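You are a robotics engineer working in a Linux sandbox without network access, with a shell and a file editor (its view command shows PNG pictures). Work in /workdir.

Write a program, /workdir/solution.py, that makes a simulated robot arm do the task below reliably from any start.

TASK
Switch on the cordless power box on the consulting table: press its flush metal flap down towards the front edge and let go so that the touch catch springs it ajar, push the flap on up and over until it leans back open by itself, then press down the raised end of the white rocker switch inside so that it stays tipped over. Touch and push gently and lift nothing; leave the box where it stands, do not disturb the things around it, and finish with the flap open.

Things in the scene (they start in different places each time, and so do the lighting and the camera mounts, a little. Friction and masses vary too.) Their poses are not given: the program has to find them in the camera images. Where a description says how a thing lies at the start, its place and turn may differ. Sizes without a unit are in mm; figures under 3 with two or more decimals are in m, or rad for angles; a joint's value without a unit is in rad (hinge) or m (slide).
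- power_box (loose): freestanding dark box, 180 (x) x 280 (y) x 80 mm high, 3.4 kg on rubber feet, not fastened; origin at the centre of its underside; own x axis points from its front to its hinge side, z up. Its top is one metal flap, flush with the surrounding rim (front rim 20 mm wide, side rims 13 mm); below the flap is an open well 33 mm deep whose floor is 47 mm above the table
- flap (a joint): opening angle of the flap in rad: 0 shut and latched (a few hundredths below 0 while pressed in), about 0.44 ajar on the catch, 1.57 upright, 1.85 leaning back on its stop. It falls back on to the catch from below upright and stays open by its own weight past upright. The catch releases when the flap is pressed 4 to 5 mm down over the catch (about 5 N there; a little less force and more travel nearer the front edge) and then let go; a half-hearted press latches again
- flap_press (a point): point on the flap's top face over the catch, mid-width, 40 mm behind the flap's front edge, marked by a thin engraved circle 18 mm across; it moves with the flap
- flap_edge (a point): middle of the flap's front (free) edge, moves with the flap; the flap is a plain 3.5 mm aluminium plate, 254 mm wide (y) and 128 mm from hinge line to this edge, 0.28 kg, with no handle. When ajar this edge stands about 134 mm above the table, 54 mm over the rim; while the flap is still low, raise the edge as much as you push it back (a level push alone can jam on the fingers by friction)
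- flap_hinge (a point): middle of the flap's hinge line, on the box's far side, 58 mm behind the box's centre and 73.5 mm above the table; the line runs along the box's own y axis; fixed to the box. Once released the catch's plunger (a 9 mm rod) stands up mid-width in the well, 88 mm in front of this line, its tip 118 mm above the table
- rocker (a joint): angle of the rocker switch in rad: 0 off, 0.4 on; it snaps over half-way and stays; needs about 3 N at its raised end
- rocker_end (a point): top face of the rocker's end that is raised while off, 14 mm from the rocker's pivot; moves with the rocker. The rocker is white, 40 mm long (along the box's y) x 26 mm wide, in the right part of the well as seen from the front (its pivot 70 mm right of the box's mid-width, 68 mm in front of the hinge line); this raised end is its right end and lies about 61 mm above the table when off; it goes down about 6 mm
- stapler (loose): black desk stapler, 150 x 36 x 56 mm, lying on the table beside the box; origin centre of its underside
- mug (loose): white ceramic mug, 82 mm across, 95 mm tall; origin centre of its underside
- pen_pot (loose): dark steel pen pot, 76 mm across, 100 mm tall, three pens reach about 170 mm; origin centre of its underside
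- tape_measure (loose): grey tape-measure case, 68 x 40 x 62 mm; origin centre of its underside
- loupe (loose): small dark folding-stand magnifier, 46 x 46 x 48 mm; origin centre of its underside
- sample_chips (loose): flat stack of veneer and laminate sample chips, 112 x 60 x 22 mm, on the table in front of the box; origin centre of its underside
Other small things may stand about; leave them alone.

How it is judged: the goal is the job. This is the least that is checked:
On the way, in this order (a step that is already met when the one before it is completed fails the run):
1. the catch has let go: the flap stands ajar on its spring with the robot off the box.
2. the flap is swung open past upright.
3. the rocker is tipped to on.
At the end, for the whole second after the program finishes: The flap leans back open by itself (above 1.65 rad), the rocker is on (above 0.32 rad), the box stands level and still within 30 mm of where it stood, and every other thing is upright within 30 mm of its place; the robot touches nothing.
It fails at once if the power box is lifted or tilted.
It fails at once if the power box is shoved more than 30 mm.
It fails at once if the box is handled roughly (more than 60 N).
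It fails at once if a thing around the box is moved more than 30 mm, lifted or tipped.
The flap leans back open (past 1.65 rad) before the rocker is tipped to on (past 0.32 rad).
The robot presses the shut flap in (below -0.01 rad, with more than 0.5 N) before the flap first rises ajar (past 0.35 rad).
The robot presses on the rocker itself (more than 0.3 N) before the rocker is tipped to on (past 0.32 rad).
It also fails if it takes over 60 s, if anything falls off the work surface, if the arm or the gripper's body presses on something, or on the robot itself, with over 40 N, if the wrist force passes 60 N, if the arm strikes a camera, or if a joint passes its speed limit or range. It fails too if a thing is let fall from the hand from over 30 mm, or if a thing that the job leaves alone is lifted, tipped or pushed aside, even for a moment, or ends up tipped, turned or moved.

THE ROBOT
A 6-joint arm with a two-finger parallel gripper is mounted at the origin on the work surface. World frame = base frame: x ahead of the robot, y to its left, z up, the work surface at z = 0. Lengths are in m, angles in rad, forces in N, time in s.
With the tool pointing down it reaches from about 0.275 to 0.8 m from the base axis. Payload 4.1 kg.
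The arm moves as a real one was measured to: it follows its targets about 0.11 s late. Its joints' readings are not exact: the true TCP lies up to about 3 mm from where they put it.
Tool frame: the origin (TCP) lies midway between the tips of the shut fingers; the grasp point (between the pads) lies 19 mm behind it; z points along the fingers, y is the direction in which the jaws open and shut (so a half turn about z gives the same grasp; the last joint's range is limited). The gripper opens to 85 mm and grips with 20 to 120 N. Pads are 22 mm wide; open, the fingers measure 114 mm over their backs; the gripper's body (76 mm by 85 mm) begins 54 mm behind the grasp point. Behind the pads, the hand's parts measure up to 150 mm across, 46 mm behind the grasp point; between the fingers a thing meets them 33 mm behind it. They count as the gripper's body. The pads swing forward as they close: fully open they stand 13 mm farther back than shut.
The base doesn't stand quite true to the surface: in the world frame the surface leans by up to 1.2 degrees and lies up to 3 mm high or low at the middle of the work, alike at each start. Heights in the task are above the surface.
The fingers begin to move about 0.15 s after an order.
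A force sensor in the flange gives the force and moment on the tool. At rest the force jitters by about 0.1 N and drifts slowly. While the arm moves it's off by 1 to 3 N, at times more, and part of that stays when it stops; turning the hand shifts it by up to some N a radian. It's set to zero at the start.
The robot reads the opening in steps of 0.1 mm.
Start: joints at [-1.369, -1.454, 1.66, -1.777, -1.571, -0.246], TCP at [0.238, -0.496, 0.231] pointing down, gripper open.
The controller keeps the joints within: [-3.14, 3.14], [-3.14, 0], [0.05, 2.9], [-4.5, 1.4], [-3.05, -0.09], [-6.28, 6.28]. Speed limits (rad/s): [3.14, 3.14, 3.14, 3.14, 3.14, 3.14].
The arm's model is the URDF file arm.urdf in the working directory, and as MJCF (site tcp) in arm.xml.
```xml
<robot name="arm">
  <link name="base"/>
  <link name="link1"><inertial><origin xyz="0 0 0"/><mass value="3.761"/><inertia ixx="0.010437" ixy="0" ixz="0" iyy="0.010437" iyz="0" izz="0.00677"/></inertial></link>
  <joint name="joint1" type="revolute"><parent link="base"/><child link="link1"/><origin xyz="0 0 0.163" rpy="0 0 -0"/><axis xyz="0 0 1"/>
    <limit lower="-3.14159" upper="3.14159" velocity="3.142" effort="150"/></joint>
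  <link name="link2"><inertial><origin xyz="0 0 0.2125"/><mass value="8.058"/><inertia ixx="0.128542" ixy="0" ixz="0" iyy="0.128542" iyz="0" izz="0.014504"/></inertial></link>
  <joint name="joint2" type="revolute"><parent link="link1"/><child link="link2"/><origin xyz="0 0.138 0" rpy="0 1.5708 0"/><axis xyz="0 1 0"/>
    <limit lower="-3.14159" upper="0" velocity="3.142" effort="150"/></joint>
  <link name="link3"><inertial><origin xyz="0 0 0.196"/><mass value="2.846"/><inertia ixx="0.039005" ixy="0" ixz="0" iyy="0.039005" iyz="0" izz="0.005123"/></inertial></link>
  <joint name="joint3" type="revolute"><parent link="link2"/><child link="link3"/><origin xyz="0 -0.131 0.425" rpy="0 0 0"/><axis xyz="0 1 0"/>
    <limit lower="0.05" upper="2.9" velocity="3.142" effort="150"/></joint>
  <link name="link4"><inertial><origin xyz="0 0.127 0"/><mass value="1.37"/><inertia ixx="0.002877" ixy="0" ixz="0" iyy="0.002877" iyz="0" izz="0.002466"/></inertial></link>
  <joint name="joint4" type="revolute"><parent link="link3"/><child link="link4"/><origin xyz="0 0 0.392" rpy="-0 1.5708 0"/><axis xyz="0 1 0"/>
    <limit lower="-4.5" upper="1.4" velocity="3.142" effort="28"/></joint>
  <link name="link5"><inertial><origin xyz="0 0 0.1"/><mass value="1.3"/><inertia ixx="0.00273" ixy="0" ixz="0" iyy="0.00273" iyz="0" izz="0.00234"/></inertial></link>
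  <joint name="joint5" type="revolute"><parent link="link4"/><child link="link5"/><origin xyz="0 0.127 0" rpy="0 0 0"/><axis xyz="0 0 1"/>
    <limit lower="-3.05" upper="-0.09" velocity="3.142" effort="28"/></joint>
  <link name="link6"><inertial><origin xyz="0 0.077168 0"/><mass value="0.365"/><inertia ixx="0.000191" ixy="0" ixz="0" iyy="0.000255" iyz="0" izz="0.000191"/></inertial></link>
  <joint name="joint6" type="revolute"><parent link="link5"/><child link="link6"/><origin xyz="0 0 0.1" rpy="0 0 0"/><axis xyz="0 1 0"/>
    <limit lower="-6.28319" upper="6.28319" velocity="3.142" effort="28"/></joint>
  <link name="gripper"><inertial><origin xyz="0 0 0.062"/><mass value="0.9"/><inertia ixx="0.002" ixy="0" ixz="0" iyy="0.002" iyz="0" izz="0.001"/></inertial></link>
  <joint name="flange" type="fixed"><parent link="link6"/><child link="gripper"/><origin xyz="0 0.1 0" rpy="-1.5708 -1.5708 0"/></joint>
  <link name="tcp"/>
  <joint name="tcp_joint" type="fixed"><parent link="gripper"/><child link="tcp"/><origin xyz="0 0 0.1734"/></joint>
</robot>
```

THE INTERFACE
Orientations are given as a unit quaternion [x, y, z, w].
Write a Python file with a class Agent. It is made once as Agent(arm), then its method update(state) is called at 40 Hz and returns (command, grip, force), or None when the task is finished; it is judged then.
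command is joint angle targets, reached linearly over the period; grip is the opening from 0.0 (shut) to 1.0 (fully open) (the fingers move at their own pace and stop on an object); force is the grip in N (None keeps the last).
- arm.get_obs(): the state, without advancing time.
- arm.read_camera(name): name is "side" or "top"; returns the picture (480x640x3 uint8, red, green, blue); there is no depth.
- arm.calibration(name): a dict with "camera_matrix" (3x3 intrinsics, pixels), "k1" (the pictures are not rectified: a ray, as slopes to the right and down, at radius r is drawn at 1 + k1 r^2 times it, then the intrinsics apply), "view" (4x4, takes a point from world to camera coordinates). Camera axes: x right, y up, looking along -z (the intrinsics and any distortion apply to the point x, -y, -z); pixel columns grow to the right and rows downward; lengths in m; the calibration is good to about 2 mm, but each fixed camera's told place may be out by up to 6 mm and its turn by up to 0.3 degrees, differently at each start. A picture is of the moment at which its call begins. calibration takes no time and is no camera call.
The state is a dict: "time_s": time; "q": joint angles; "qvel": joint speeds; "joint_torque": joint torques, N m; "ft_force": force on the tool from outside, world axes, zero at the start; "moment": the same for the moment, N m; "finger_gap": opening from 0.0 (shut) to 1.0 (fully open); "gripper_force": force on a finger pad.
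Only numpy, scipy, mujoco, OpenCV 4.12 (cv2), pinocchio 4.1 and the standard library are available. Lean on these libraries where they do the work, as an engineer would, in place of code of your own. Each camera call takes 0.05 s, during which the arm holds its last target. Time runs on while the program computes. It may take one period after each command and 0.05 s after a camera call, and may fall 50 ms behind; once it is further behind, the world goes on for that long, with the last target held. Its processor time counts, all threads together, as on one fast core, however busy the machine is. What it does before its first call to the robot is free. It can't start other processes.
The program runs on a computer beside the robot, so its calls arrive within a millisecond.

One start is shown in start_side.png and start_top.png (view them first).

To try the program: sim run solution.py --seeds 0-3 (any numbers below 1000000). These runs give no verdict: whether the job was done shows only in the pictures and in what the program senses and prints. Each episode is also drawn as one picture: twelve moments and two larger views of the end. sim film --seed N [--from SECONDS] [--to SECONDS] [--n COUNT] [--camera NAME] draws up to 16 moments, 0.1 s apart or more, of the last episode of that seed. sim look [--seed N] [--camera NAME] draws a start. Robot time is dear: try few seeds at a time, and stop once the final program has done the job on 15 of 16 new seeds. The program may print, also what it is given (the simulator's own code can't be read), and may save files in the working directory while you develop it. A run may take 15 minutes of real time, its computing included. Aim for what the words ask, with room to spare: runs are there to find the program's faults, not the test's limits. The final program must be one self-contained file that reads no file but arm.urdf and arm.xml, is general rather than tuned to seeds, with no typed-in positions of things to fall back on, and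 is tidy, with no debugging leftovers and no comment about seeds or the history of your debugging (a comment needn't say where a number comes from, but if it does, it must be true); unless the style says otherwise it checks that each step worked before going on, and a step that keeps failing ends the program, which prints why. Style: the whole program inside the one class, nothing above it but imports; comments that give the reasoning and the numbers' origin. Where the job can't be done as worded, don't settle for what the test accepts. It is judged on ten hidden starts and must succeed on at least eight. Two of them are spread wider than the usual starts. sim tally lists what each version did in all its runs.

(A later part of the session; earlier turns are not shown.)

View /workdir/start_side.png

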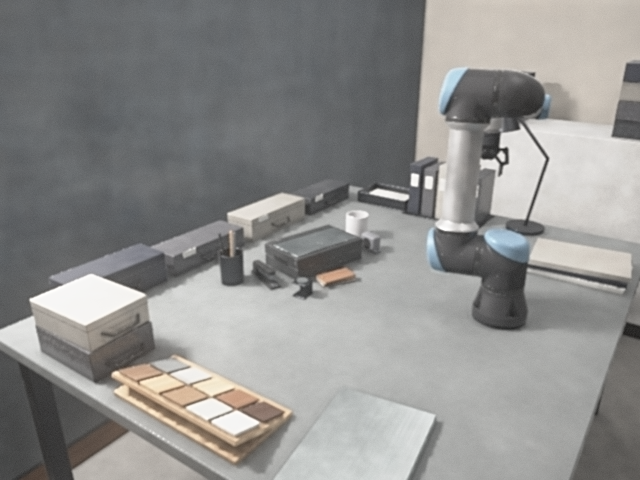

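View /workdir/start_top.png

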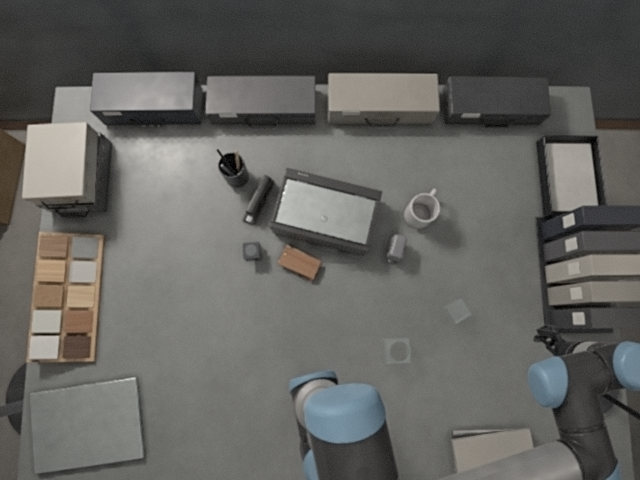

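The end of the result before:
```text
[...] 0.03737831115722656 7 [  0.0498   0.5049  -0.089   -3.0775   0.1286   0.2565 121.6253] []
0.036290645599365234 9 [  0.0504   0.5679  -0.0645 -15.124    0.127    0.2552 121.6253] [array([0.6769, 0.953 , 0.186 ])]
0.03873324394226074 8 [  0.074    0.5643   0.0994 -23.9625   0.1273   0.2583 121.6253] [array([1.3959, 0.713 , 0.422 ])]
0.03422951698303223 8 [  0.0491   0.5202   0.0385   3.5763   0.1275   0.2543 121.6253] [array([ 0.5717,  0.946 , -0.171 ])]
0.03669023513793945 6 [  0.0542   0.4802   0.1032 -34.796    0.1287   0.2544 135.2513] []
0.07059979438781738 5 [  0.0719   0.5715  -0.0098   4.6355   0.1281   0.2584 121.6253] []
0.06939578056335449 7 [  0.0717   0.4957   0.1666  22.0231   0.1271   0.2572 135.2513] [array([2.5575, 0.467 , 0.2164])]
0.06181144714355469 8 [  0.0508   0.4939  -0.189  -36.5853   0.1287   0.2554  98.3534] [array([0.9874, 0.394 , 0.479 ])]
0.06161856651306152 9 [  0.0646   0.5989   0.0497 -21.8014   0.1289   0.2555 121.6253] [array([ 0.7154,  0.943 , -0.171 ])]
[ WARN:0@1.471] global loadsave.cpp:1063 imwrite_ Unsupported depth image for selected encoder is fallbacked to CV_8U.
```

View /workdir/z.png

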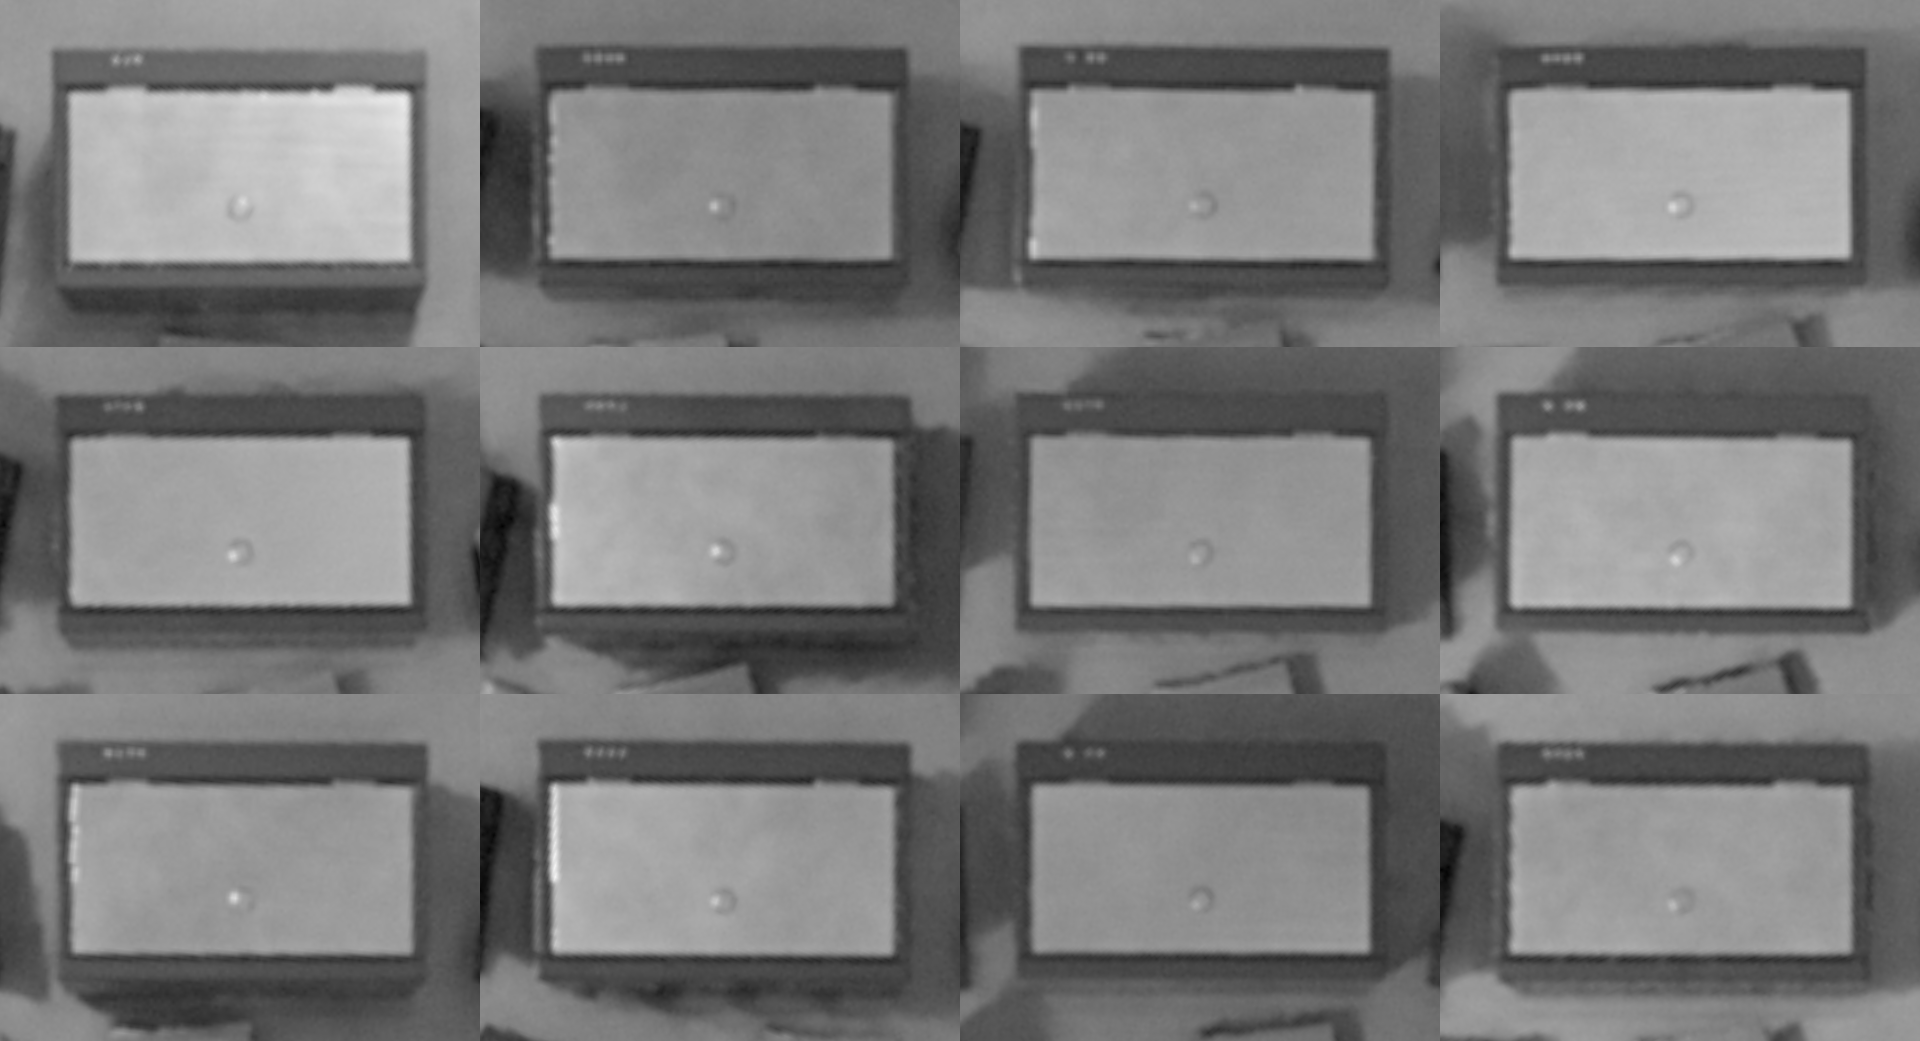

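```bash
cd /workdir; cat > proto.py <<'E'
import pickle, time
import cv2, mujoco, numpy as np
from scipy.ndimage import map_coordinates
from scipy.spatial.transform import Rotation as Rot
class Agent:
    DT=.025
    def __init__(s,arm):
        s.arm=arm; s.m=mujoco.MjModel.from_xml_path('arm.xml'); s.d=mujoco.MjData(s.m)
        s.g=s.run(); s.q=None; s.log=[]; s.tag=''; s.pics={}; s.o=np.zeros(3); s.B=np.eye(3)
    def update(s,st):
        s.st=st
        if s.q is None: s.q=np.array(st['q'])
        try: next(s.g)
        except StopIteration:
            pickle.dump((s.log,s.pics,s.o,s.B),open('data/p_%d.pkl'%time.time_ns(),'wb')); return None
        s.log.append((st['time_s'],s.tag,s.B.T@(s.fk(s.q)[0]-s.o),s.tip(),s.B.T@st['ft_force']))
        return s.q,0.,40.
    def fk(s,q):
        s.d.qpos[:]=q; mujoco.mj_kinematics(s.m,s.d)
        return s.d.site_xpos[0].copy(),s.d.site_xmat[0].reshape(3,3).copy()
    def ik(s,p,R,q):
        q=q.copy();J=np.zeros((6,6))
        for _ in range(100):
            p0,R0=s.fk(q); e=np.r_[p-p0,Rot.from_matrix(R@R0.T).as_rotvec()]
            if np.abs(e).max()<1e-6: break
            mujoco.mj_comPos(s.m,s.d); mujoco.mj_jacSite(s.m,s.d,J[:3],J[3:],0)
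            dq=np.linalg.solve(J.T@J+1e-5*np.eye(6),J.T@e); q+=dq/max(1,np.abs(dq).max()/.2)
        return q
    def tip(s): return s.B.T@(s.fk(s.st['q'])[0]-s.o)
    def ori(s,tilt=0,tw=0):
        return s.B@Rot.from_euler('y',-tilt).as_matrix()@Rot.from_euler('z',tw).as_matrix()@np.diag([1.,-1,-1])@s.flip
    def wait(s,t):
        for _ in range(round(t/s.DT)): yield
    def ease(s,T):
        u=np.linspace(0,1,int(T/s.DT)+2)[1:]; return u**3*(10-15*u+6*u*u)
    def movej(s,q):
        q0=s.q
        for u in s.ease(max(.5,np.abs(q-q0).max()/.8)): s.q=q0+u*(q-q0); yield
    def move(s,p,R=None,v=.12):
        p0,R0=s.fk(s.q); p=s.o+s.B@p; R=R0 if R is None else R
        w=Rot.from_matrix(R@R0.T).as_rotvec()
        for u in s.ease(max(.3,np.linalg.norm(p-p0)/v,np.linalg.norm(w)/.8)):
            s.q=s.ik(p0+u*(p-p0),Rot.from_rotvec(u*w).as_matrix()@R0,s.q); yield
    def push(s,d,L,F,v=.01):
        yield from s.wait(.4)
        p0,R=s.fk(s.q); d=s.B@np.array(d,float); f0=s.st['ft_force']
        for x in np.arange(0,L,v*s.DT):
            if -(s.st['ft_force']-f0)@d>F: break
            s.q=s.ik(p0+x*d,R,s.q); yield
        yield from s.wait(.4)
    def samp(s,g,cal,P):
        c=P@cal['view'][:3,:3].T+cal['view'][:3,3]
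        u=np.stack([c[...,0],-c[...,1]],-1)/-c[...,2:]
        u=u*(1+cal['k1']*(u**2).sum(-1,keepdims=True)); K=cal['camera_matrix']
        u=u@K[:2,:2].T+K[:2,2]
        return map_coordinates(g,[u[...,1],u[...,0]],order=1,mode='nearest')
    def snap(s,n):
        s.pics[n]={c:(s.arm.read_camera(c),s.arm.calibration(c)) for c in('top','side')}
    def run(s):
        s.snap('start'); img,cal=s.pics['start']['top']
        g=cv2.cvtColor(img,cv2.COLOR_RGB2GRAY).astype(np.float32); st=.002
        X,Y=np.meshgrid(np.arange(.2,1.,st),np.arange(-.55,.55,st))
        m=cv2.GaussianBlur(s.samp(g,cal,np.stack([X,Y,X*0+.08],-1)),(0,0),1); out=[]
        for lv in np.geomspace(20,230,24):
            for c in cv2.findContours((m>lv).astype(np.uint8),cv2.RETR_LIST,cv2.CHAIN_APPROX_SIMPLE)[0]:
                A=cv2.contourArea(c)*st*st
                if not .024<A<.04: continue
                (cx,cy),(w,h),a=cv2.minAreaRect(c)
                if w>h: w,h,a=h,w,a+90
                out.append((abs(w*st-.128)/.128+abs(h*st-.254)/.254+1-A/(w*h*st*st),.2+cx*st,-.55+cy*st,(a+90)%180-90))
        e,x,y,a=min(out); print(e,x,y,a)
        s.B=Rot.from_euler('z',a,degrees=True).as_matrix(); s.o=np.array([x,y,0])+s.B@[.006,0,0]
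        p,R=s.fk(s.q); print(R); park=s.ik(p+[0,0,.06],R,s.q)
        qs=[]
        for s.flip in (np.eye(3),np.diag([-1.,-1,1])):
            q=park.copy(); q[0]=np.arctan2(y,x)-.25; qs.append((s.ik(s.o+s.B@[-.04,0,.27],s.ori(),q),s.flip))
        q,s.flip=min(qs,key=lambda t:abs(t[0][5]-park[5])); print(q)
        yield from s.movej(park); yield from s.movej(q)
        yield from s.move([-.035,0,.095])
        s.tag='press'; yield from s.push([0,0,-1],.03,10); s.snap('pressed')
        s.tag='up'; yield from s.move([-.035,0,.15],v=.05); yield from s.move([-.04,0,.27])
        s.tag='';yield from s.movej(park); yield from s.wait(.3); s.snap('ajar'); yield from s.movej(q)
        R=s.ori(.7)
        yield from s.move([-.085,-.04,.17],R); yield from s.move([-.085,-.04,.105]); s.tag='scoop'
        arc=lambda t:np.array([.058-.105*np.cos(t),-.04,.0735+.105*np.sin(t)])
        yield from s.move(arc(.3),v=.05)
        for u in s.ease(4):
            s.q=s.ik(s.o+s.B@arc(.3+u*1.35),R,s.q); yield
        yield from s.wait(.6); s.tag=''
        yield from s.move([.02,-.04,.23]); yield from s.move([-.04,0,.27],s.ori())
        yield from s.movej(park); yield from s.wait(.3); s.snap('open'); yield from s.movej(q)
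        yield from s.move([-.01,-.085,.2],s.ori(0,np.pi/2)); yield from s.move([-.01,-.085,.095]); s.snap('over')
        s.tag='rocker'; yield from s.push([0,0,-1],.047,7)
        s.tag='';yield from s.move([-.01,-.085,.27]); yield from s.movej(park); yield from s.wait(.3); s.snap('end')
E
sim run proto.py --seeds 0 --film; ls pics pics/run data
```

```text
seed 0: ran (37.04 s, 0.17 s of it while the program computed)
  peaks (forces smoothed over 0.04 s; joint_speed as a share of its limit): {'wrist_N': 32.62, 'joint_speed': 0.64}
  printed:
    0.0497765198170691 0.5049486694335938 -0.08895422363281252 -3.07745361328125
    [[ 4.32987105e-01 -9.01400115e-01 -1.00495491e-05]
     [-9.01400115e-01 -4.32987105e-01  1.30291980e-05]
     [-1.60958457e-05  3.41718997e-06 -1.00000000e+00]]
    [-0.4664608  -1.64076034  1.75210967 -1.68215153 -1.57079297 -0.41274542]
seed 0 drawn, picture: /workdir/pics/film_13_0.png
1 run
data:
g_1799219018812061183.pkl
g_1799219018922867753.pkl
g_1799219019151573818.pkl
g_1799219019897104904.pkl
g_1799219024562314946.pkl
g_1799219024605550224.pkl
g_1799219025205972953.pkl
g_1799219025900611273.pkl
g_1799219029674652945.pkl
g_1799219030960991838.pkl
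g_1799219031108148726.pkl
g_1799219031381593718.pkl
p_1799219231459380174.pkl

pics:
film_13_0.png
look_1.png
look_2.png
look_3.png
ls: cannot access 'pics/run': No such file or directory
```

View /workdir/pics/film_13_0.png

```bash
cd /workdir; cat > show.py <<'E'
import pickle,glob,cv2,numpy as np,sys
np.set_printoptions(precision=1,suppress=True,linewidth=160,floatmode='fixed')
log,pics,o,B=pickle.load(open(sorted(glob.glob('data/p_*.pkl'))[-1],'rb'))
for i,(t,tag,c,p,f) in enumerate(log):
    if tag and i%(2 if tag in('press','rocker') else 5)==0: print('%.2f'%t,tag,c*1e3,p*1e3,f)
T=[cv2.resize(v['top'][0][150:330,240:480,::-1],None,fx=2.5,fy=2.5,interpolation=cv2.INTER_CUBIC) for v in pics.values()]
S=[cv2.resize(v['side'][0][170:305,250:430,::-1],(600,450),interpolation=cv2.INTER_CUBIC) for v in pics.values()]
cv2.imwrite('z.png',cv2.vconcat([cv2.hconcat(x) for x in (T[:3],S[:3],T[3:],S[3:])]))
E
python3 show.py
```

View /workdir/z.png

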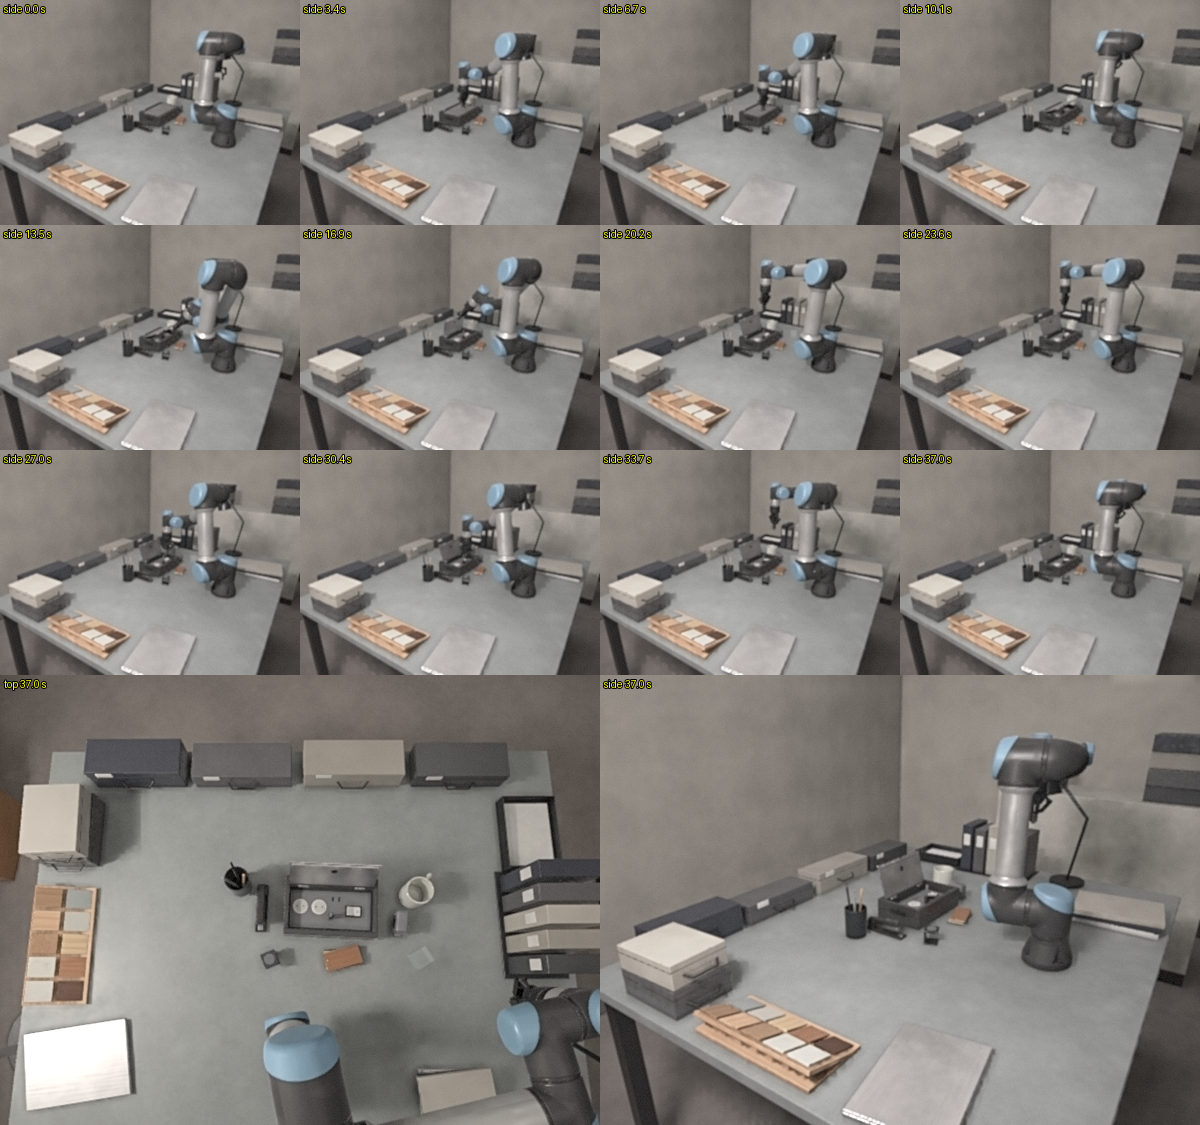

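```text
3.33 press [-35.0   0.0  95.0] [-35.1   0.0  96.1] [-6.5 -2.9 -0.3]
3.38 press [-35.0   0.0  95.0] [-35.1   0.0  95.4] [-6.9 -2.9 -0.2]
3.42 press [-35.0   0.0  95.0] [-35.1   0.0  95.1] [-6.8 -2.8 -0.0]
3.48 press [-35.0   0.0  95.0] [-35.0   0.0  95.0] [-6.8 -2.7  0.2]
3.52 press [-35.0   0.0  95.0] [-35.0   0.0  95.0] [-6.8 -2.6 -0.1]
3.58 press [-35.0   0.0  95.0] [-35.0   0.0  95.0] [-7.0 -2.6  0.1]
3.62 press [-35.0   0.0  95.0] [-35.0   0.0  95.0] [-6.9 -2.5  0.1]
3.67 press [-35.0   0.0  95.0] [-35.0   0.0  95.0] [-6.9 -2.4  0.0]
3.73 press [-35.0   0.0  95.0] [-35.0   0.0  95.0] [-7.2 -2.7  0.1]
3.77 press [-35.0   0.0  94.5] [-35.0  -0.0  95.0] [-7.0 -2.6  0.1]
3.83 press [-35.0   0.0  94.0] [-35.0  -0.0  94.9] [-7.1 -2.7  0.2]
3.88 press [-35.0   0.0  93.5] [-35.0  -0.0  94.7] [-6.8 -2.7  0.1]
3.92 press [-35.0   0.0  93.0] [-35.0  -0.0  94.3] [-7.1 -2.5 -0.0]
3.98 press [-35.0   0.0  92.5] [-35.0  -0.0  93.8] [-6.9 -2.7  0.2]
4.03 press [-35.0   0.0  92.0] [-35.0  -0.0  93.3] [-7.0 -2.3  0.2]
4.08 press [-35.0   0.0  91.5] [-35.0  -0.0  92.8] [-6.9 -2.4  0.3]
4.12 press [-35.0   0.0  91.0] [-35.0  -0.0  92.3] [-6.8 -2.7  0.1]
4.17 press [-35.0   0.0  90.5] [-35.0   0.0  91.8] [-6.8 -2.5  0.2]
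4.22 press [-35.0   0.0  90.0] [-35.0   0.0  91.3] [-6.4 -2.7  0.2]
4.28 press [-35.0   0.0  89.5] [-35.0   0.0  90.8] [-6.4 -2.5  0.3]
4.33 press [-35.0   0.0  89.0] [-35.0   0.0  90.3] [-6.8 -2.6 -0.3]
4.38 press [-35.0   0.0  88.5] [-35.0   0.0  89.8] [-6.7 -2.5 -0.2]
4.42 press [-35.0   0.0  88.0] [-35.0   0.0  89.3] [-6.8 -2.5 -0.2]
4.47 press [-35.0   0.0  87.5] [-35.0  -0.0  88.8] [-6.5 -2.3 -0.3]
4.53 press [-35.0   0.0  87.0] [-35.0  -0.0  88.3] [-6.6 -2.4  0.1]
4.58 press [-35.0   0.0  86.5] [-35.0   0.0  87.8] [-6.6 -2.6 -0.1]
4.62 press [-35.0   0.0  86.0] [-35.0   0.0  87.3] [-6.7 -2.9  0.0]
4.67 press [-35.0   0.0  85.5] [-35.0  -0.0  86.8] [-6.8 -2.7 -0.2]
4.72 press [-35.0   0.0  85.0] [-35.0  -0.0  86.3] [-6.6 -2.6  0.1]
4.78 press [-35.0   0.0  84.5] [-35.0  -0.0  85.8] [-6.8 -3.0  0.1]
4.83 press [-35.0   0.0  84.0] [-35.0  -0.0  85.3] [-6.8 -2.6 -0.2]
4.88 press [-35.0   0.0  83.5] [-35.0   0.0  84.8] [-6.7 -2.9 -0.1]
4.92 press [-35.0   0.0  83.0] [-35.0  -0.0  84.3] [-6.7 -2.7 -0.1]
4.97 press [-35.0   0.0  82.5] [-35.0   0.0  83.8] [-6.8 -2.8 -0.4]
5.03 press [-35.0   0.0  82.0] [-35.0  -0.0  83.3] [-6.8 -2.6 -0.2]
5.08 press [-35.0   0.0  81.5] [-35.0   0.0  82.8] [-6.6 -3.0 -0.2]
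5.12 press [-35.0   0.0  81.0] [-35.0   0.0  82.3] [-7.2 -2.8 -0.2]
5.17 press [-35.0   0.0  80.5] [-35.0   0.0  81.8] [-7.0 -3.2  0.0]
5.22 press [-35.0   0.0  80.0] [-35.0   0.0  81.3] [-6.6 -2.9  0.2]
5.28 press [-35.0   0.0  79.5] [-35.0   0.0  80.8] [-6.8 -3.0  0.1]
5.33 press [-35.0   0.0  79.0] [-35.0  -0.0  80.3] [-6.6 -2.7 -0.3]
5.38 press [-35.0   0.0  78.5] [-35.0  -0.0  79.8] [-8.1 -2.0  3.0]
5.42 press [-35.0   0.0  78.0] [-35.0  -0.0  79.4] [-9.1 -2.1  4.2]
5.47 press [-35.0   0.0  77.5] [-35.0   0.0  78.9] [-9.6 -2.0  4.6]
5.53 press [-35.0   0.0  77.0] [-35.0   0.0  78.4] [-9.7 -2.2  4.8]
5.58 press [-35.0   0.0  76.5] [-35.0   0.0  77.9] [-9.9 -1.8  4.6]
5.62 press [-35.0   0.0  76.0] [-35.1   0.0  77.4] [-10.3  -1.6   4.8]
5.67 press [-35.0   0.0  75.5] [-35.1   0.0  76.9] [-9.9 -1.8  5.0]
5.72 press [-35.0   0.0  75.0] [-35.1   0.0  76.4] [-10.0  -2.1   4.8]
5.78 press [-35.0   0.0  74.5] [-35.1   0.0  75.9] [-10.8  -1.7   6.1]
5.83 press [-35.0   0.0  74.0] [-35.1   0.0  75.4] [-11.0  -1.5   5.7]
5.88 press [-35.0   0.0  73.5] [-35.1   0.0  74.9] [-10.9  -1.5   6.0]
5.92 press [-35.0   0.0  73.0] [-35.1   0.0  74.4] [-10.8  -1.3   6.1]
5.97 press [-35.0   0.0  72.8] [-35.1   0.0  74.0] [-14.7  -0.3  14.7]
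6.03 press [-35.0   0.0  72.8] [-35.0  -0.0  73.8] [-19.8   1.5  23.9]
6.08 press [-35.0   0.0  72.8] [-35.0  -0.0  73.7] [-22.1   2.0  27.3]
6.12 press [-35.0   0.0  72.8] [-35.0  -0.0  73.7] [-22.6   2.2  27.8]
6.17 press [-35.0   0.0  72.8] [-35.0  -0.0  73.7] [-22.7   2.2  27.9]
6.22 press [-35.0   0.0  72.8] [-35.0  -0.0  73.7] [-22.9   2.2  27.6]
6.28 press [-35.0   0.0  72.8] [-35.0  -0.0  73.7] [-22.7   2.2  27.9]
6.33 press [-35.0   0.0  72.8] [-35.0  -0.0  73.7] [-22.7   1.9  27.8]
6.53 up [-35.0   0.0  72.8] [-35.0  -0.0  73.7] [-22.8   2.2  27.6]
6.65 up [-35.0   0.0  74.1] [-35.0   0.0  73.8] [-20.5   1.4  22.8]
6.78 up [-35.0   0.0  77.8] [-35.1   0.1  74.6] [-10.8  -1.6   4.7]
6.90 up [-35.0   0.0  84.4] [-35.1   0.0  78.0] [-9.6 -2.0  4.9]
7.03 up [-35.0   0.0  93.5] [-34.8  -0.1  84.6] [-4.0 -3.1  1.7]
7.15 up [-35.0   0.0 104.4] [-34.7  -0.1  93.5] [-4.4 -2.6  1.8]
7.28 up [-35.0   0.0 116.0] [-34.8  -0.1 104.2] [-5.1 -2.9  0.0]
7.40 up [-35.0   0.0 127.2] [-34.8  -0.0 115.6] [-5.8 -2.6  0.7]
7.53 up [-35.0   0.0 136.7] [-34.9  -0.0 126.6] [-6.4 -2.2 -0.2]
7.65 up [-35.0   0.0 143.8] [-34.9  -0.0 136.1] [-6.8 -2.9 -0.2]
7.78 up [-35.0   0.0 148.1] [-34.9  -0.0 143.3] [-6.5 -2.2 -0.2]
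7.90 up [-35.0   0.0 149.8] [-34.9  -0.0 147.7] [-6.5 -2.2  0.1]
8.03 up [-35.0   0.0 150.0] [-35.0  -0.0 149.6] [-6.5 -2.8 -0.2]
8.15 up [-35.1   0.0 153.0] [-35.0   0.0 150.1] [-6.6 -2.5 -0.4]
8.28 up [-35.6   0.0 164.8] [-35.3   0.0 153.5] [-6.4 -2.6 -0.9]
8.40 up [-36.5   0.0 186.1] [-35.8   0.0 165.1] [-6.8 -2.8 -0.5]
8.53 up [-37.6   0.0 212.7] [-36.5  -0.0 185.6] [-7.0 -1.9 -1.3]
8.65 up [-38.7   0.0 238.8] [-37.4  -0.1 211.6] [-6.6 -4.3 -1.1]
8.78 up [-39.5   0.0 258.3] [-38.4  -0.1 237.2] [-5.0 -2.7  0.1]
8.90 up [-39.9   0.0 268.2] [-39.2  -0.1 256.8] [-6.7 -3.3  0.1]
9.03 up [-40.0   0.0 270.0] [-39.7  -0.1 267.1] [-6.9 -3.1  0.7]
13.38 scoop [-84.0 -40.0 105.0] [-85.0 -39.9 105.6] [-5.0 -2.5 -3.7]
13.50 scoop [-78.8 -40.0 104.9] [-83.7 -40.0 105.0] [-5.7 -2.3 -3.4]
13.62 scoop [-69.3 -40.0 104.8] [-78.6 -40.1 105.0] [-5.6 -3.0 -4.0]
13.75 scoop [-58.0 -40.0 104.7] [-69.5 -40.1 104.9] [-5.2 -2.4 -3.4]
13.88 scoop [-48.5 -40.0 104.6] [-58.6 -40.1 104.8] [-5.5 -2.2 -3.4]
14.00 scoop [-43.3 -40.0 104.5] [-49.4 -40.1 104.5] [-8.0 -2.2 -2.7]
14.12 scoop [-42.3 -40.0 104.5] [-44.1 -40.0 104.4] [-7.7 -2.5 -3.3]
14.25 scoop [-42.3 -40.0 104.6] [-42.6 -40.0 104.4] [-7.9 -2.7 -3.1]
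14.38 scoop [-42.2 -40.0 104.8] [-42.4 -40.0 104.5] [-8.2 -2.6 -3.0]
14.50 scoop [-42.0 -40.0 105.5] [-42.3 -40.0 104.7] [-7.5 -2.3 -3.4]
14.62 scoop [-41.6 -40.0 106.7] [-42.1 -40.0 105.3] [-6.1 -3.0 -4.7]
14.75 scoop [-41.0 -40.0 108.5] [-41.7 -40.0 106.5] [-5.4 -2.9 -5.2]
14.88 scoop [-40.1 -40.0 111.0] [-41.1 -40.0 108.3] [-5.0 -3.0 -5.3]
15.00 scoop [-38.8 -40.0 114.1] [-40.2 -40.0 110.7] [-5.4 -2.8 -5.4]
15.12 scoop [-37.1 -40.0 118.0] [-38.9 -40.0 113.9] [-5.7 -2.6 -4.9]
15.25 scoop [-34.9 -40.0 122.5] [-37.2 -40.0 117.7] [-5.0 -2.5 -5.0]
15.38 scoop [-32.1 -40.0 127.4] [-35.0 -40.0 122.1] [-4.9 -3.1 -5.2]
15.50 scoop [-28.7 -40.0 132.8] [-32.2 -40.0 127.1] [-5.1 -3.0 -4.9]
15.62 scoop [-24.5 -40.0 138.4] [-28.8 -40.0 132.4] [-4.1 -2.4 -5.1]
15.75 scoop [-19.7 -40.0 144.1] [-24.7 -40.0 138.0] [-4.5 -2.9 -5.2]
15.88 scoop [-14.3 -40.0 149.7] [-20.0 -40.0 143.7] [-5.1 -2.5 -5.0]
16.00 scoop [ -8.2 -40.0 155.0] [-14.5 -40.0 149.2] [-5.3 -2.6 -4.7]
16.12 scoop [ -1.6 -40.0 159.9] [ -8.5 -40.0 154.5] [-5.2 -2.6 -5.3]
16.25 scoop [  5.4 -40.0 164.3] [ -1.9 -40.0 159.5] [-5.2 -3.1 -4.5]
16.38 scoop [ 12.5 -40.0 168.1] [  5.0 -40.0 164.0] [-5.9 -3.3 -4.7]
16.50 scoop [ 19.8 -40.0 171.3] [ 12.2 -40.0 167.8] [-5.1 -2.4 -4.4]
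16.62 scoop [ 26.9 -40.0 173.8] [ 19.4 -40.0 171.0] [-5.5 -2.4 -4.5]
16.75 scoop [ 33.7 -40.0 175.6] [ 26.5 -40.0 173.6] [-5.6 -2.4 -3.9]
16.88 scoop [ 40.0 -40.0 177.0] [ 33.3 -40.0 175.5] [-4.8 -2.8 -3.5]
17.00 scoop [ 45.8 -40.0 177.8] [ 39.7 -40.0 176.8] [-5.1 -3.0 -3.5]
17.12 scoop [ 50.9 -40.0 178.3] [ 45.5 -40.0 177.7] [-5.2 -2.5 -2.7]
17.25 scoop [ 55.3 -40.0 178.5] [ 50.6 -40.0 178.2] [-5.5 -2.8 -3.5]
17.38 scoop [ 58.9 -40.0 178.5] [ 55.0 -40.0 178.4] [-5.0 -3.1 -3.9]
17.50 scoop [ 61.7 -40.0 178.4] [ 58.7 -40.0 178.5] [-5.2 -3.1 -3.8]
17.62 scoop [ 63.8 -40.0 178.3] [ 61.5 -40.0 178.5] [-5.2 -2.5 -4.3]
17.75 scoop [ 65.1 -40.0 178.3] [ 63.6 -40.0 178.3] [-5.4 -2.5 -3.8]
17.88 scoop [ 65.9 -40.0 178.2] [ 65.0 -40.0 178.3] [-5.2 -2.3 -3.9]
18.00 scoop [ 66.2 -40.0 178.2] [ 65.8 -40.0 178.2] [-5.0 -2.3 -3.3]
18.12 scoop [ 66.3 -40.0 178.2] [ 66.2 -40.0 178.2] [-4.9 -2.3 -3.4]
18.25 scoop [ 66.3 -40.0 178.2] [ 66.3 -40.0 178.2] [-5.1 -2.6 -3.3]
18.38 scoop [ 66.3 -40.0 178.2] [ 66.3 -40.0 178.2] [-5.1 -2.4 -3.4]
18.50 scoop [ 66.3 -40.0 178.2] [ 66.3 -40.0 178.2] [-5.0 -2.8 -3.4]
18.62 scoop [ 66.3 -40.0 178.2] [ 66.3 -40.0 178.2] [-5.0 -2.6 -3.8]
18.75 scoop [ 66.3 -40.0 178.2] [ 66.3 -40.0 178.2] [-4.9 -2.5 -3.5]
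25.98 rocker [-10.0 -85.0  95.0] [-10.1 -85.0  95.2] [ -5.4 -12.4   0.3]
26.02 rocker [-10.0 -85.0  95.0] [-10.0 -85.0  95.1] [ -5.3 -12.2   0.4]
26.07 rocker [-10.0 -85.0  95.0] [-10.0 -85.0  95.0] [ -4.9 -12.3   0.4]
26.12 rocker [-10.0 -85.0  95.0] [-10.0 -85.0  95.0] [ -5.0 -12.3   0.4]
26.18 rocker [-10.0 -85.0  95.0] [-10.0 -85.0  95.0] [ -5.0 -12.2   0.3]
26.23 rocker [-10.0 -85.0  95.0] [-10.0 -85.0  95.0] [ -5.0 -12.2   0.5]
26.27 rocker [-10.0 -85.0  95.0] [-10.0 -85.0  95.0] [ -5.1 -12.5   0.4]
26.32 rocker [-10.0 -85.0  95.0] [-10.0 -85.0  95.0] [ -5.2 -12.4   0.4]
26.38 rocker [-10.0 -85.0  94.8] [-10.0 -85.0  95.0] [ -4.9 -12.2   0.5]
26.43 rocker [-10.0 -85.0  94.3] [-10.0 -85.0  95.0] [ -5.0 -12.5   0.3]
26.48 rocker [-10.0 -85.0  93.8] [-10.0 -85.0  94.8] [ -5.1 -12.6   0.5]
26.52 rocker [-10.0 -85.0  93.3] [-10.0 -85.0  94.5] [ -5.1 -12.0   0.4]
26.57 rocker [-10.0 -85.0  92.8] [-10.0 -85.0  94.0] [ -5.0 -12.4   0.4]
26.62 rocker [-10.0 -85.0  92.3] [-10.0 -85.0  93.5] [ -5.1 -12.6   0.2]
26.68 rocker [-10.0 -85.0  91.8] [-10.0 -85.0  93.1] [ -5.2 -12.2   0.1]
26.73 rocker [-10.0 -85.0  91.3] [-10.0 -85.0  92.6] [ -5.2 -12.5   0.2]
26.77 rocker [-10.0 -85.0  90.8] [-10.0 -85.0  92.1] [ -5.2 -12.5  -0.0]
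26.82 rocker [-10.0 -85.0  90.3] [-10.0 -85.0  91.6] [ -5.3 -12.8   0.1]
26.88 rocker [-10.0 -85.0  89.8] [-10.0 -85.0  91.1] [ -5.3 -12.6   0.2]
26.93 rocker [-10.0 -85.0  89.3] [-10.0 -85.0  90.5] [ -5.4 -12.3   0.1]
26.98 rocker [-10.0 -85.0  88.8] [-10.0 -85.0  90.1] [ -5.4 -12.4   0.1]
27.02 rocker [-10.0 -85.0  88.3] [-10.0 -85.0  89.6] [ -5.1 -12.6   0.1]
27.07 rocker [-10.0 -85.0  87.8] [-10.0 -85.0  89.1] [ -4.9 -12.3  -0.1]
27.12 rocker [-10.0 -85.0  87.3] [-10.0 -85.0  88.6] [ -5.0 -12.3  -0.2]
27.18 rocker [-10.0 -85.0  86.8] [-10.0 -85.0  88.1] [ -5.0 -12.2   0.1]
27.23 rocker [-10.0 -85.0  86.3] [-10.0 -85.0  87.6] [ -5.2 -12.1   0.1]
27.27 rocker [-10.0 -85.0  85.8] [-10.0 -85.0  87.0] [ -4.7 -12.2  -0.1]
27.32 rocker [-10.0 -85.0  85.3] [-10.0 -85.0  86.5] [ -4.6 -11.9  -0.0]
27.38 rocker [-10.0 -85.0  84.8] [-10.0 -85.0  86.0] [ -4.9 -12.2  -0.1]
27.43 rocker [-10.0 -85.0  84.3] [-10.0 -85.0  85.6] [ -4.9 -12.1   0.1]
27.48 rocker [-10.0 -85.0  83.8] [-10.0 -85.0  85.1] [ -5.3 -11.9   0.3]
27.52 rocker [-10.0 -85.0  83.3] [-10.0 -85.0  84.6] [ -4.9 -12.0   0.2]
27.57 rocker [-10.0 -85.0  82.8] [-10.0 -85.0  84.1] [ -5.1 -11.9   0.3]
27.62 rocker [-10.0 -85.0  82.3] [-10.0 -85.0  83.6] [ -5.1 -12.2   0.4]
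27.68 rocker [-10.0 -85.0  81.8] [-10.0 -85.0  83.1] [ -5.3 -12.0  -0.1]
27.73 rocker [-10.0 -85.0  81.3] [-10.0 -85.0  82.5] [ -5.4 -12.2  -0.0]
27.77 rocker [-10.0 -85.0  80.8] [-10.0 -85.0  82.1] [ -5.3 -12.3   0.0]
27.82 rocker [-10.0 -85.0  80.3] [-10.0 -85.0  81.6] [ -5.4 -12.3   0.1]
27.88 rocker [-10.0 -85.0  79.8] [-10.0 -85.0  81.1] [ -5.4 -12.4   0.2]
27.93 rocker [-10.0 -85.0  79.3] [-10.0 -85.0  80.6] [ -5.4 -12.4   0.1]
27.98 rocker [-10.0 -85.0  78.8] [-10.0 -85.0  80.1] [ -5.7 -12.3  -0.1]
28.02 rocker [-10.0 -85.0  78.3] [-10.0 -85.0  79.6] [ -5.2 -12.2   0.2]
28.07 rocker [-10.0 -85.0  77.8] [-10.0 -85.0  79.1] [ -5.3 -12.3   0.7]
28.12 rocker [-10.0 -85.0  77.3] [-10.0 -85.0  78.6] [ -5.1 -11.8   0.2]
28.18 rocker [-10.0 -85.0  76.8] [-10.0 -85.0  78.1] [ -5.2 -12.2   0.1]
28.23 rocker [-10.0 -85.0  76.3] [-10.0 -85.0  77.6] [ -5.4 -12.2   0.1]
28.27 rocker [-10.0 -85.0  75.8] [-10.0 -85.0  77.1] [ -5.4 -12.3  -0.0]
28.32 rocker [-10.0 -85.0  75.3] [-10.0 -85.0  76.6] [ -5.1 -12.3   0.3]
28.38 rocker [-10.0 -85.0  74.8] [-10.0 -85.0  76.1] [ -4.8 -12.3   0.4]
28.43 rocker [-10.0 -85.0  74.3] [-10.0 -85.0  75.6] [ -5.2 -12.3   0.4]
28.48 rocker [-10.0 -85.0  73.8] [-10.0 -85.0  75.1] [ -5.2 -12.6   0.2]
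28.52 rocker [-10.0 -85.0  73.3] [-10.0 -85.0  74.6] [ -5.0 -12.5   0.1]
28.57 rocker [-10.0 -85.0  72.8] [-10.0 -85.0  74.0] [ -4.3 -12.4   0.1]
28.62 rocker [-10.0 -85.0  72.3] [-10.0 -85.0  73.6] [ -4.8 -12.1  -0.3]
28.68 rocker [-10.0 -85.0  71.8] [-10.0 -85.0  73.1] [ -4.8 -12.2   0.3]
28.73 rocker [-10.0 -85.0  71.3] [-10.0 -85.0  72.6] [ -5.0 -12.0   0.3]
28.77 rocker [-10.0 -85.0  70.8] [-10.0 -85.0  72.1] [ -5.1 -11.8   0.1]
28.82 rocker [-10.0 -85.0  70.3] [-10.0 -85.0  71.6] [ -5.4 -12.1  -0.1]
28.88 rocker [-10.0 -85.0  69.8] [-10.0 -85.0  71.1] [ -5.4 -12.2   0.0]
28.93 rocker [-10.0 -85.0  69.3] [-10.0 -85.0  70.6] [ -5.0 -12.2   0.3]
28.98 rocker [-10.0 -85.0  68.8] [-10.0 -85.0  70.1] [ -5.0 -11.8   0.2]
29.02 rocker [-10.0 -85.0  68.3] [-10.0 -85.0  69.6] [ -5.1 -11.8   0.4]
29.07 rocker [-10.0 -85.0  67.8] [-10.0 -85.0  69.1] [ -4.8 -12.4   0.2]
29.12 rocker [-10.0 -85.0  67.3] [-10.0 -85.0  68.6] [ -4.8 -12.3   0.4]
29.18 rocker [-10.0 -85.0  66.8] [-10.0 -85.0  68.1] [ -5.0 -12.6   0.2]
29.23 rocker [-10.0 -85.0  66.3] [-10.0 -85.0  67.6] [ -5.4 -12.9  -0.1]
29.27 rocker [-10.0 -85.0  65.8] [-10.0 -85.0  67.1] [ -5.1 -12.5   0.1]
29.32 rocker [-10.0 -85.0  65.3] [-10.0 -85.0  66.6] [ -4.9 -12.6   0.4]
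29.38 rocker [-10.0 -85.0  64.8] [-10.0 -85.0  66.1] [ -5.3 -12.4   0.1]
29.43 rocker [-10.0 -85.0  64.3] [-10.0 -85.0  65.6] [ -5.1 -12.3   0.2]
29.48 rocker [-10.0 -85.0  63.8] [-10.0 -85.0  65.1] [ -4.8 -12.2  -0.1]
29.52 rocker [-10.0 -85.0  63.3] [-10.0 -85.0  64.6] [ -5.3 -12.0  -0.2]
29.57 rocker [-10.0 -85.0  62.8] [-10.0 -85.0  64.1] [ -5.5 -12.2  -0.1]
29.62 rocker [-10.0 -85.0  62.3] [-10.0 -85.0  63.6] [ -5.3 -12.0  -0.4]
29.68 rocker [-10.0 -85.0  61.8] [-10.0 -85.0  63.1] [ -5.2 -12.3  -0.2]
29.73 rocker [-10.0 -85.0  61.3] [-10.0 -85.0  62.5] [ -5.0 -12.1  -0.1]
29.77 rocker [-10.0 -85.0  60.8] [-10.0 -85.0  62.1] [ -5.3 -11.8   0.1]
29.82 rocker [-10.0 -85.0  60.3] [-10.0 -85.0  61.6] [ -5.1 -11.7   0.3]
29.88 rocker [-10.0 -85.0  59.8] [-10.0 -85.0  61.1] [ -5.2 -11.7   0.2]
29.93 rocker [-10.0 -85.0  59.3] [-10.0 -85.0  60.6] [ -5.6 -12.0   2.2]
29.98 rocker [-10.0 -85.0  58.8] [ -9.9 -85.1  60.2] [ -6.0 -12.4   3.1]
30.02 rocker [-10.0 -85.0  58.3] [ -9.9 -85.2  59.8] [ -6.4 -13.3   4.1]
30.07 rocker [-10.0 -85.0  57.8] [ -9.9 -85.3  59.3] [ -5.7 -14.4   2.3]
30.12 rocker [-10.0 -85.0  57.3] [ -9.9 -85.3  58.8] [ -5.6 -14.1   2.5]
30.18 rocker [-10.0 -85.0  56.8] [ -9.9 -85.3  58.3] [ -5.3 -14.8   3.1]
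30.23 rocker [-10.0 -85.0  56.3] [ -9.9 -85.3  57.8] [ -4.9 -12.8   1.0]
30.27 rocker [-10.0 -85.0  55.8] [ -9.9 -85.2  57.2] [ -4.8 -13.3   1.5]
30.32 rocker [-10.0 -85.0  55.3] [-10.0 -85.1  56.6] [ -5.1 -12.3   0.0]
30.38 rocker [-10.0 -85.0  54.8] [-10.0 -85.0  56.1] [ -4.7 -12.0  -0.1]
30.43 rocker [-10.0 -85.0  54.3] [-10.0 -85.0  55.6] [ -4.7 -12.2  -0.1]
30.48 rocker [-10.0 -85.0  53.8] [-10.0 -85.0  55.1] [ -4.9 -12.3  -0.1]
30.52 rocker [-10.0 -85.0  53.3] [-10.0 -85.0  54.6] [ -4.9 -12.5   0.3]
30.57 rocker [-10.0 -85.0  52.8] [-10.0 -85.0  54.1] [ -4.9 -12.7   0.0]
30.62 rocker [-10.0 -85.0  52.3] [-10.0 -85.0  53.6] [ -5.2 -12.6   0.1]
30.68 rocker [-10.0 -85.0  52.0] [ -9.9 -85.0  53.2] [ -9.2 -10.1  11.5]
30.73 rocker [-10.0 -85.0  52.0] [ -9.8 -85.1  53.1] [-12.9  -8.3  19.3]
30.77 rocker [-10.0 -85.0  52.0] [ -9.8 -85.1  53.0] [-14.5  -7.3  22.2]
30.82 rocker [-10.0 -85.0  52.0] [ -9.8 -85.1  53.0] [-15.0  -7.4  22.9]
30.88 rocker [-10.0 -85.0  52.0] [ -9.8 -85.1  53.0] [-15.2  -7.3  22.9]
30.93 rocker [-10.0 -85.0  52.0] [ -9.8 -85.1  53.0] [-15.3  -7.3  23.1]
30.98 rocker [-10.0 -85.0  52.0] [ -9.8 -85.1  53.0] [-15.5  -7.5  23.0]
31.02 rocker [-10.0 -85.0  52.0] [ -9.8 -85.1  53.0] [-15.2  -7.3  22.8]
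```

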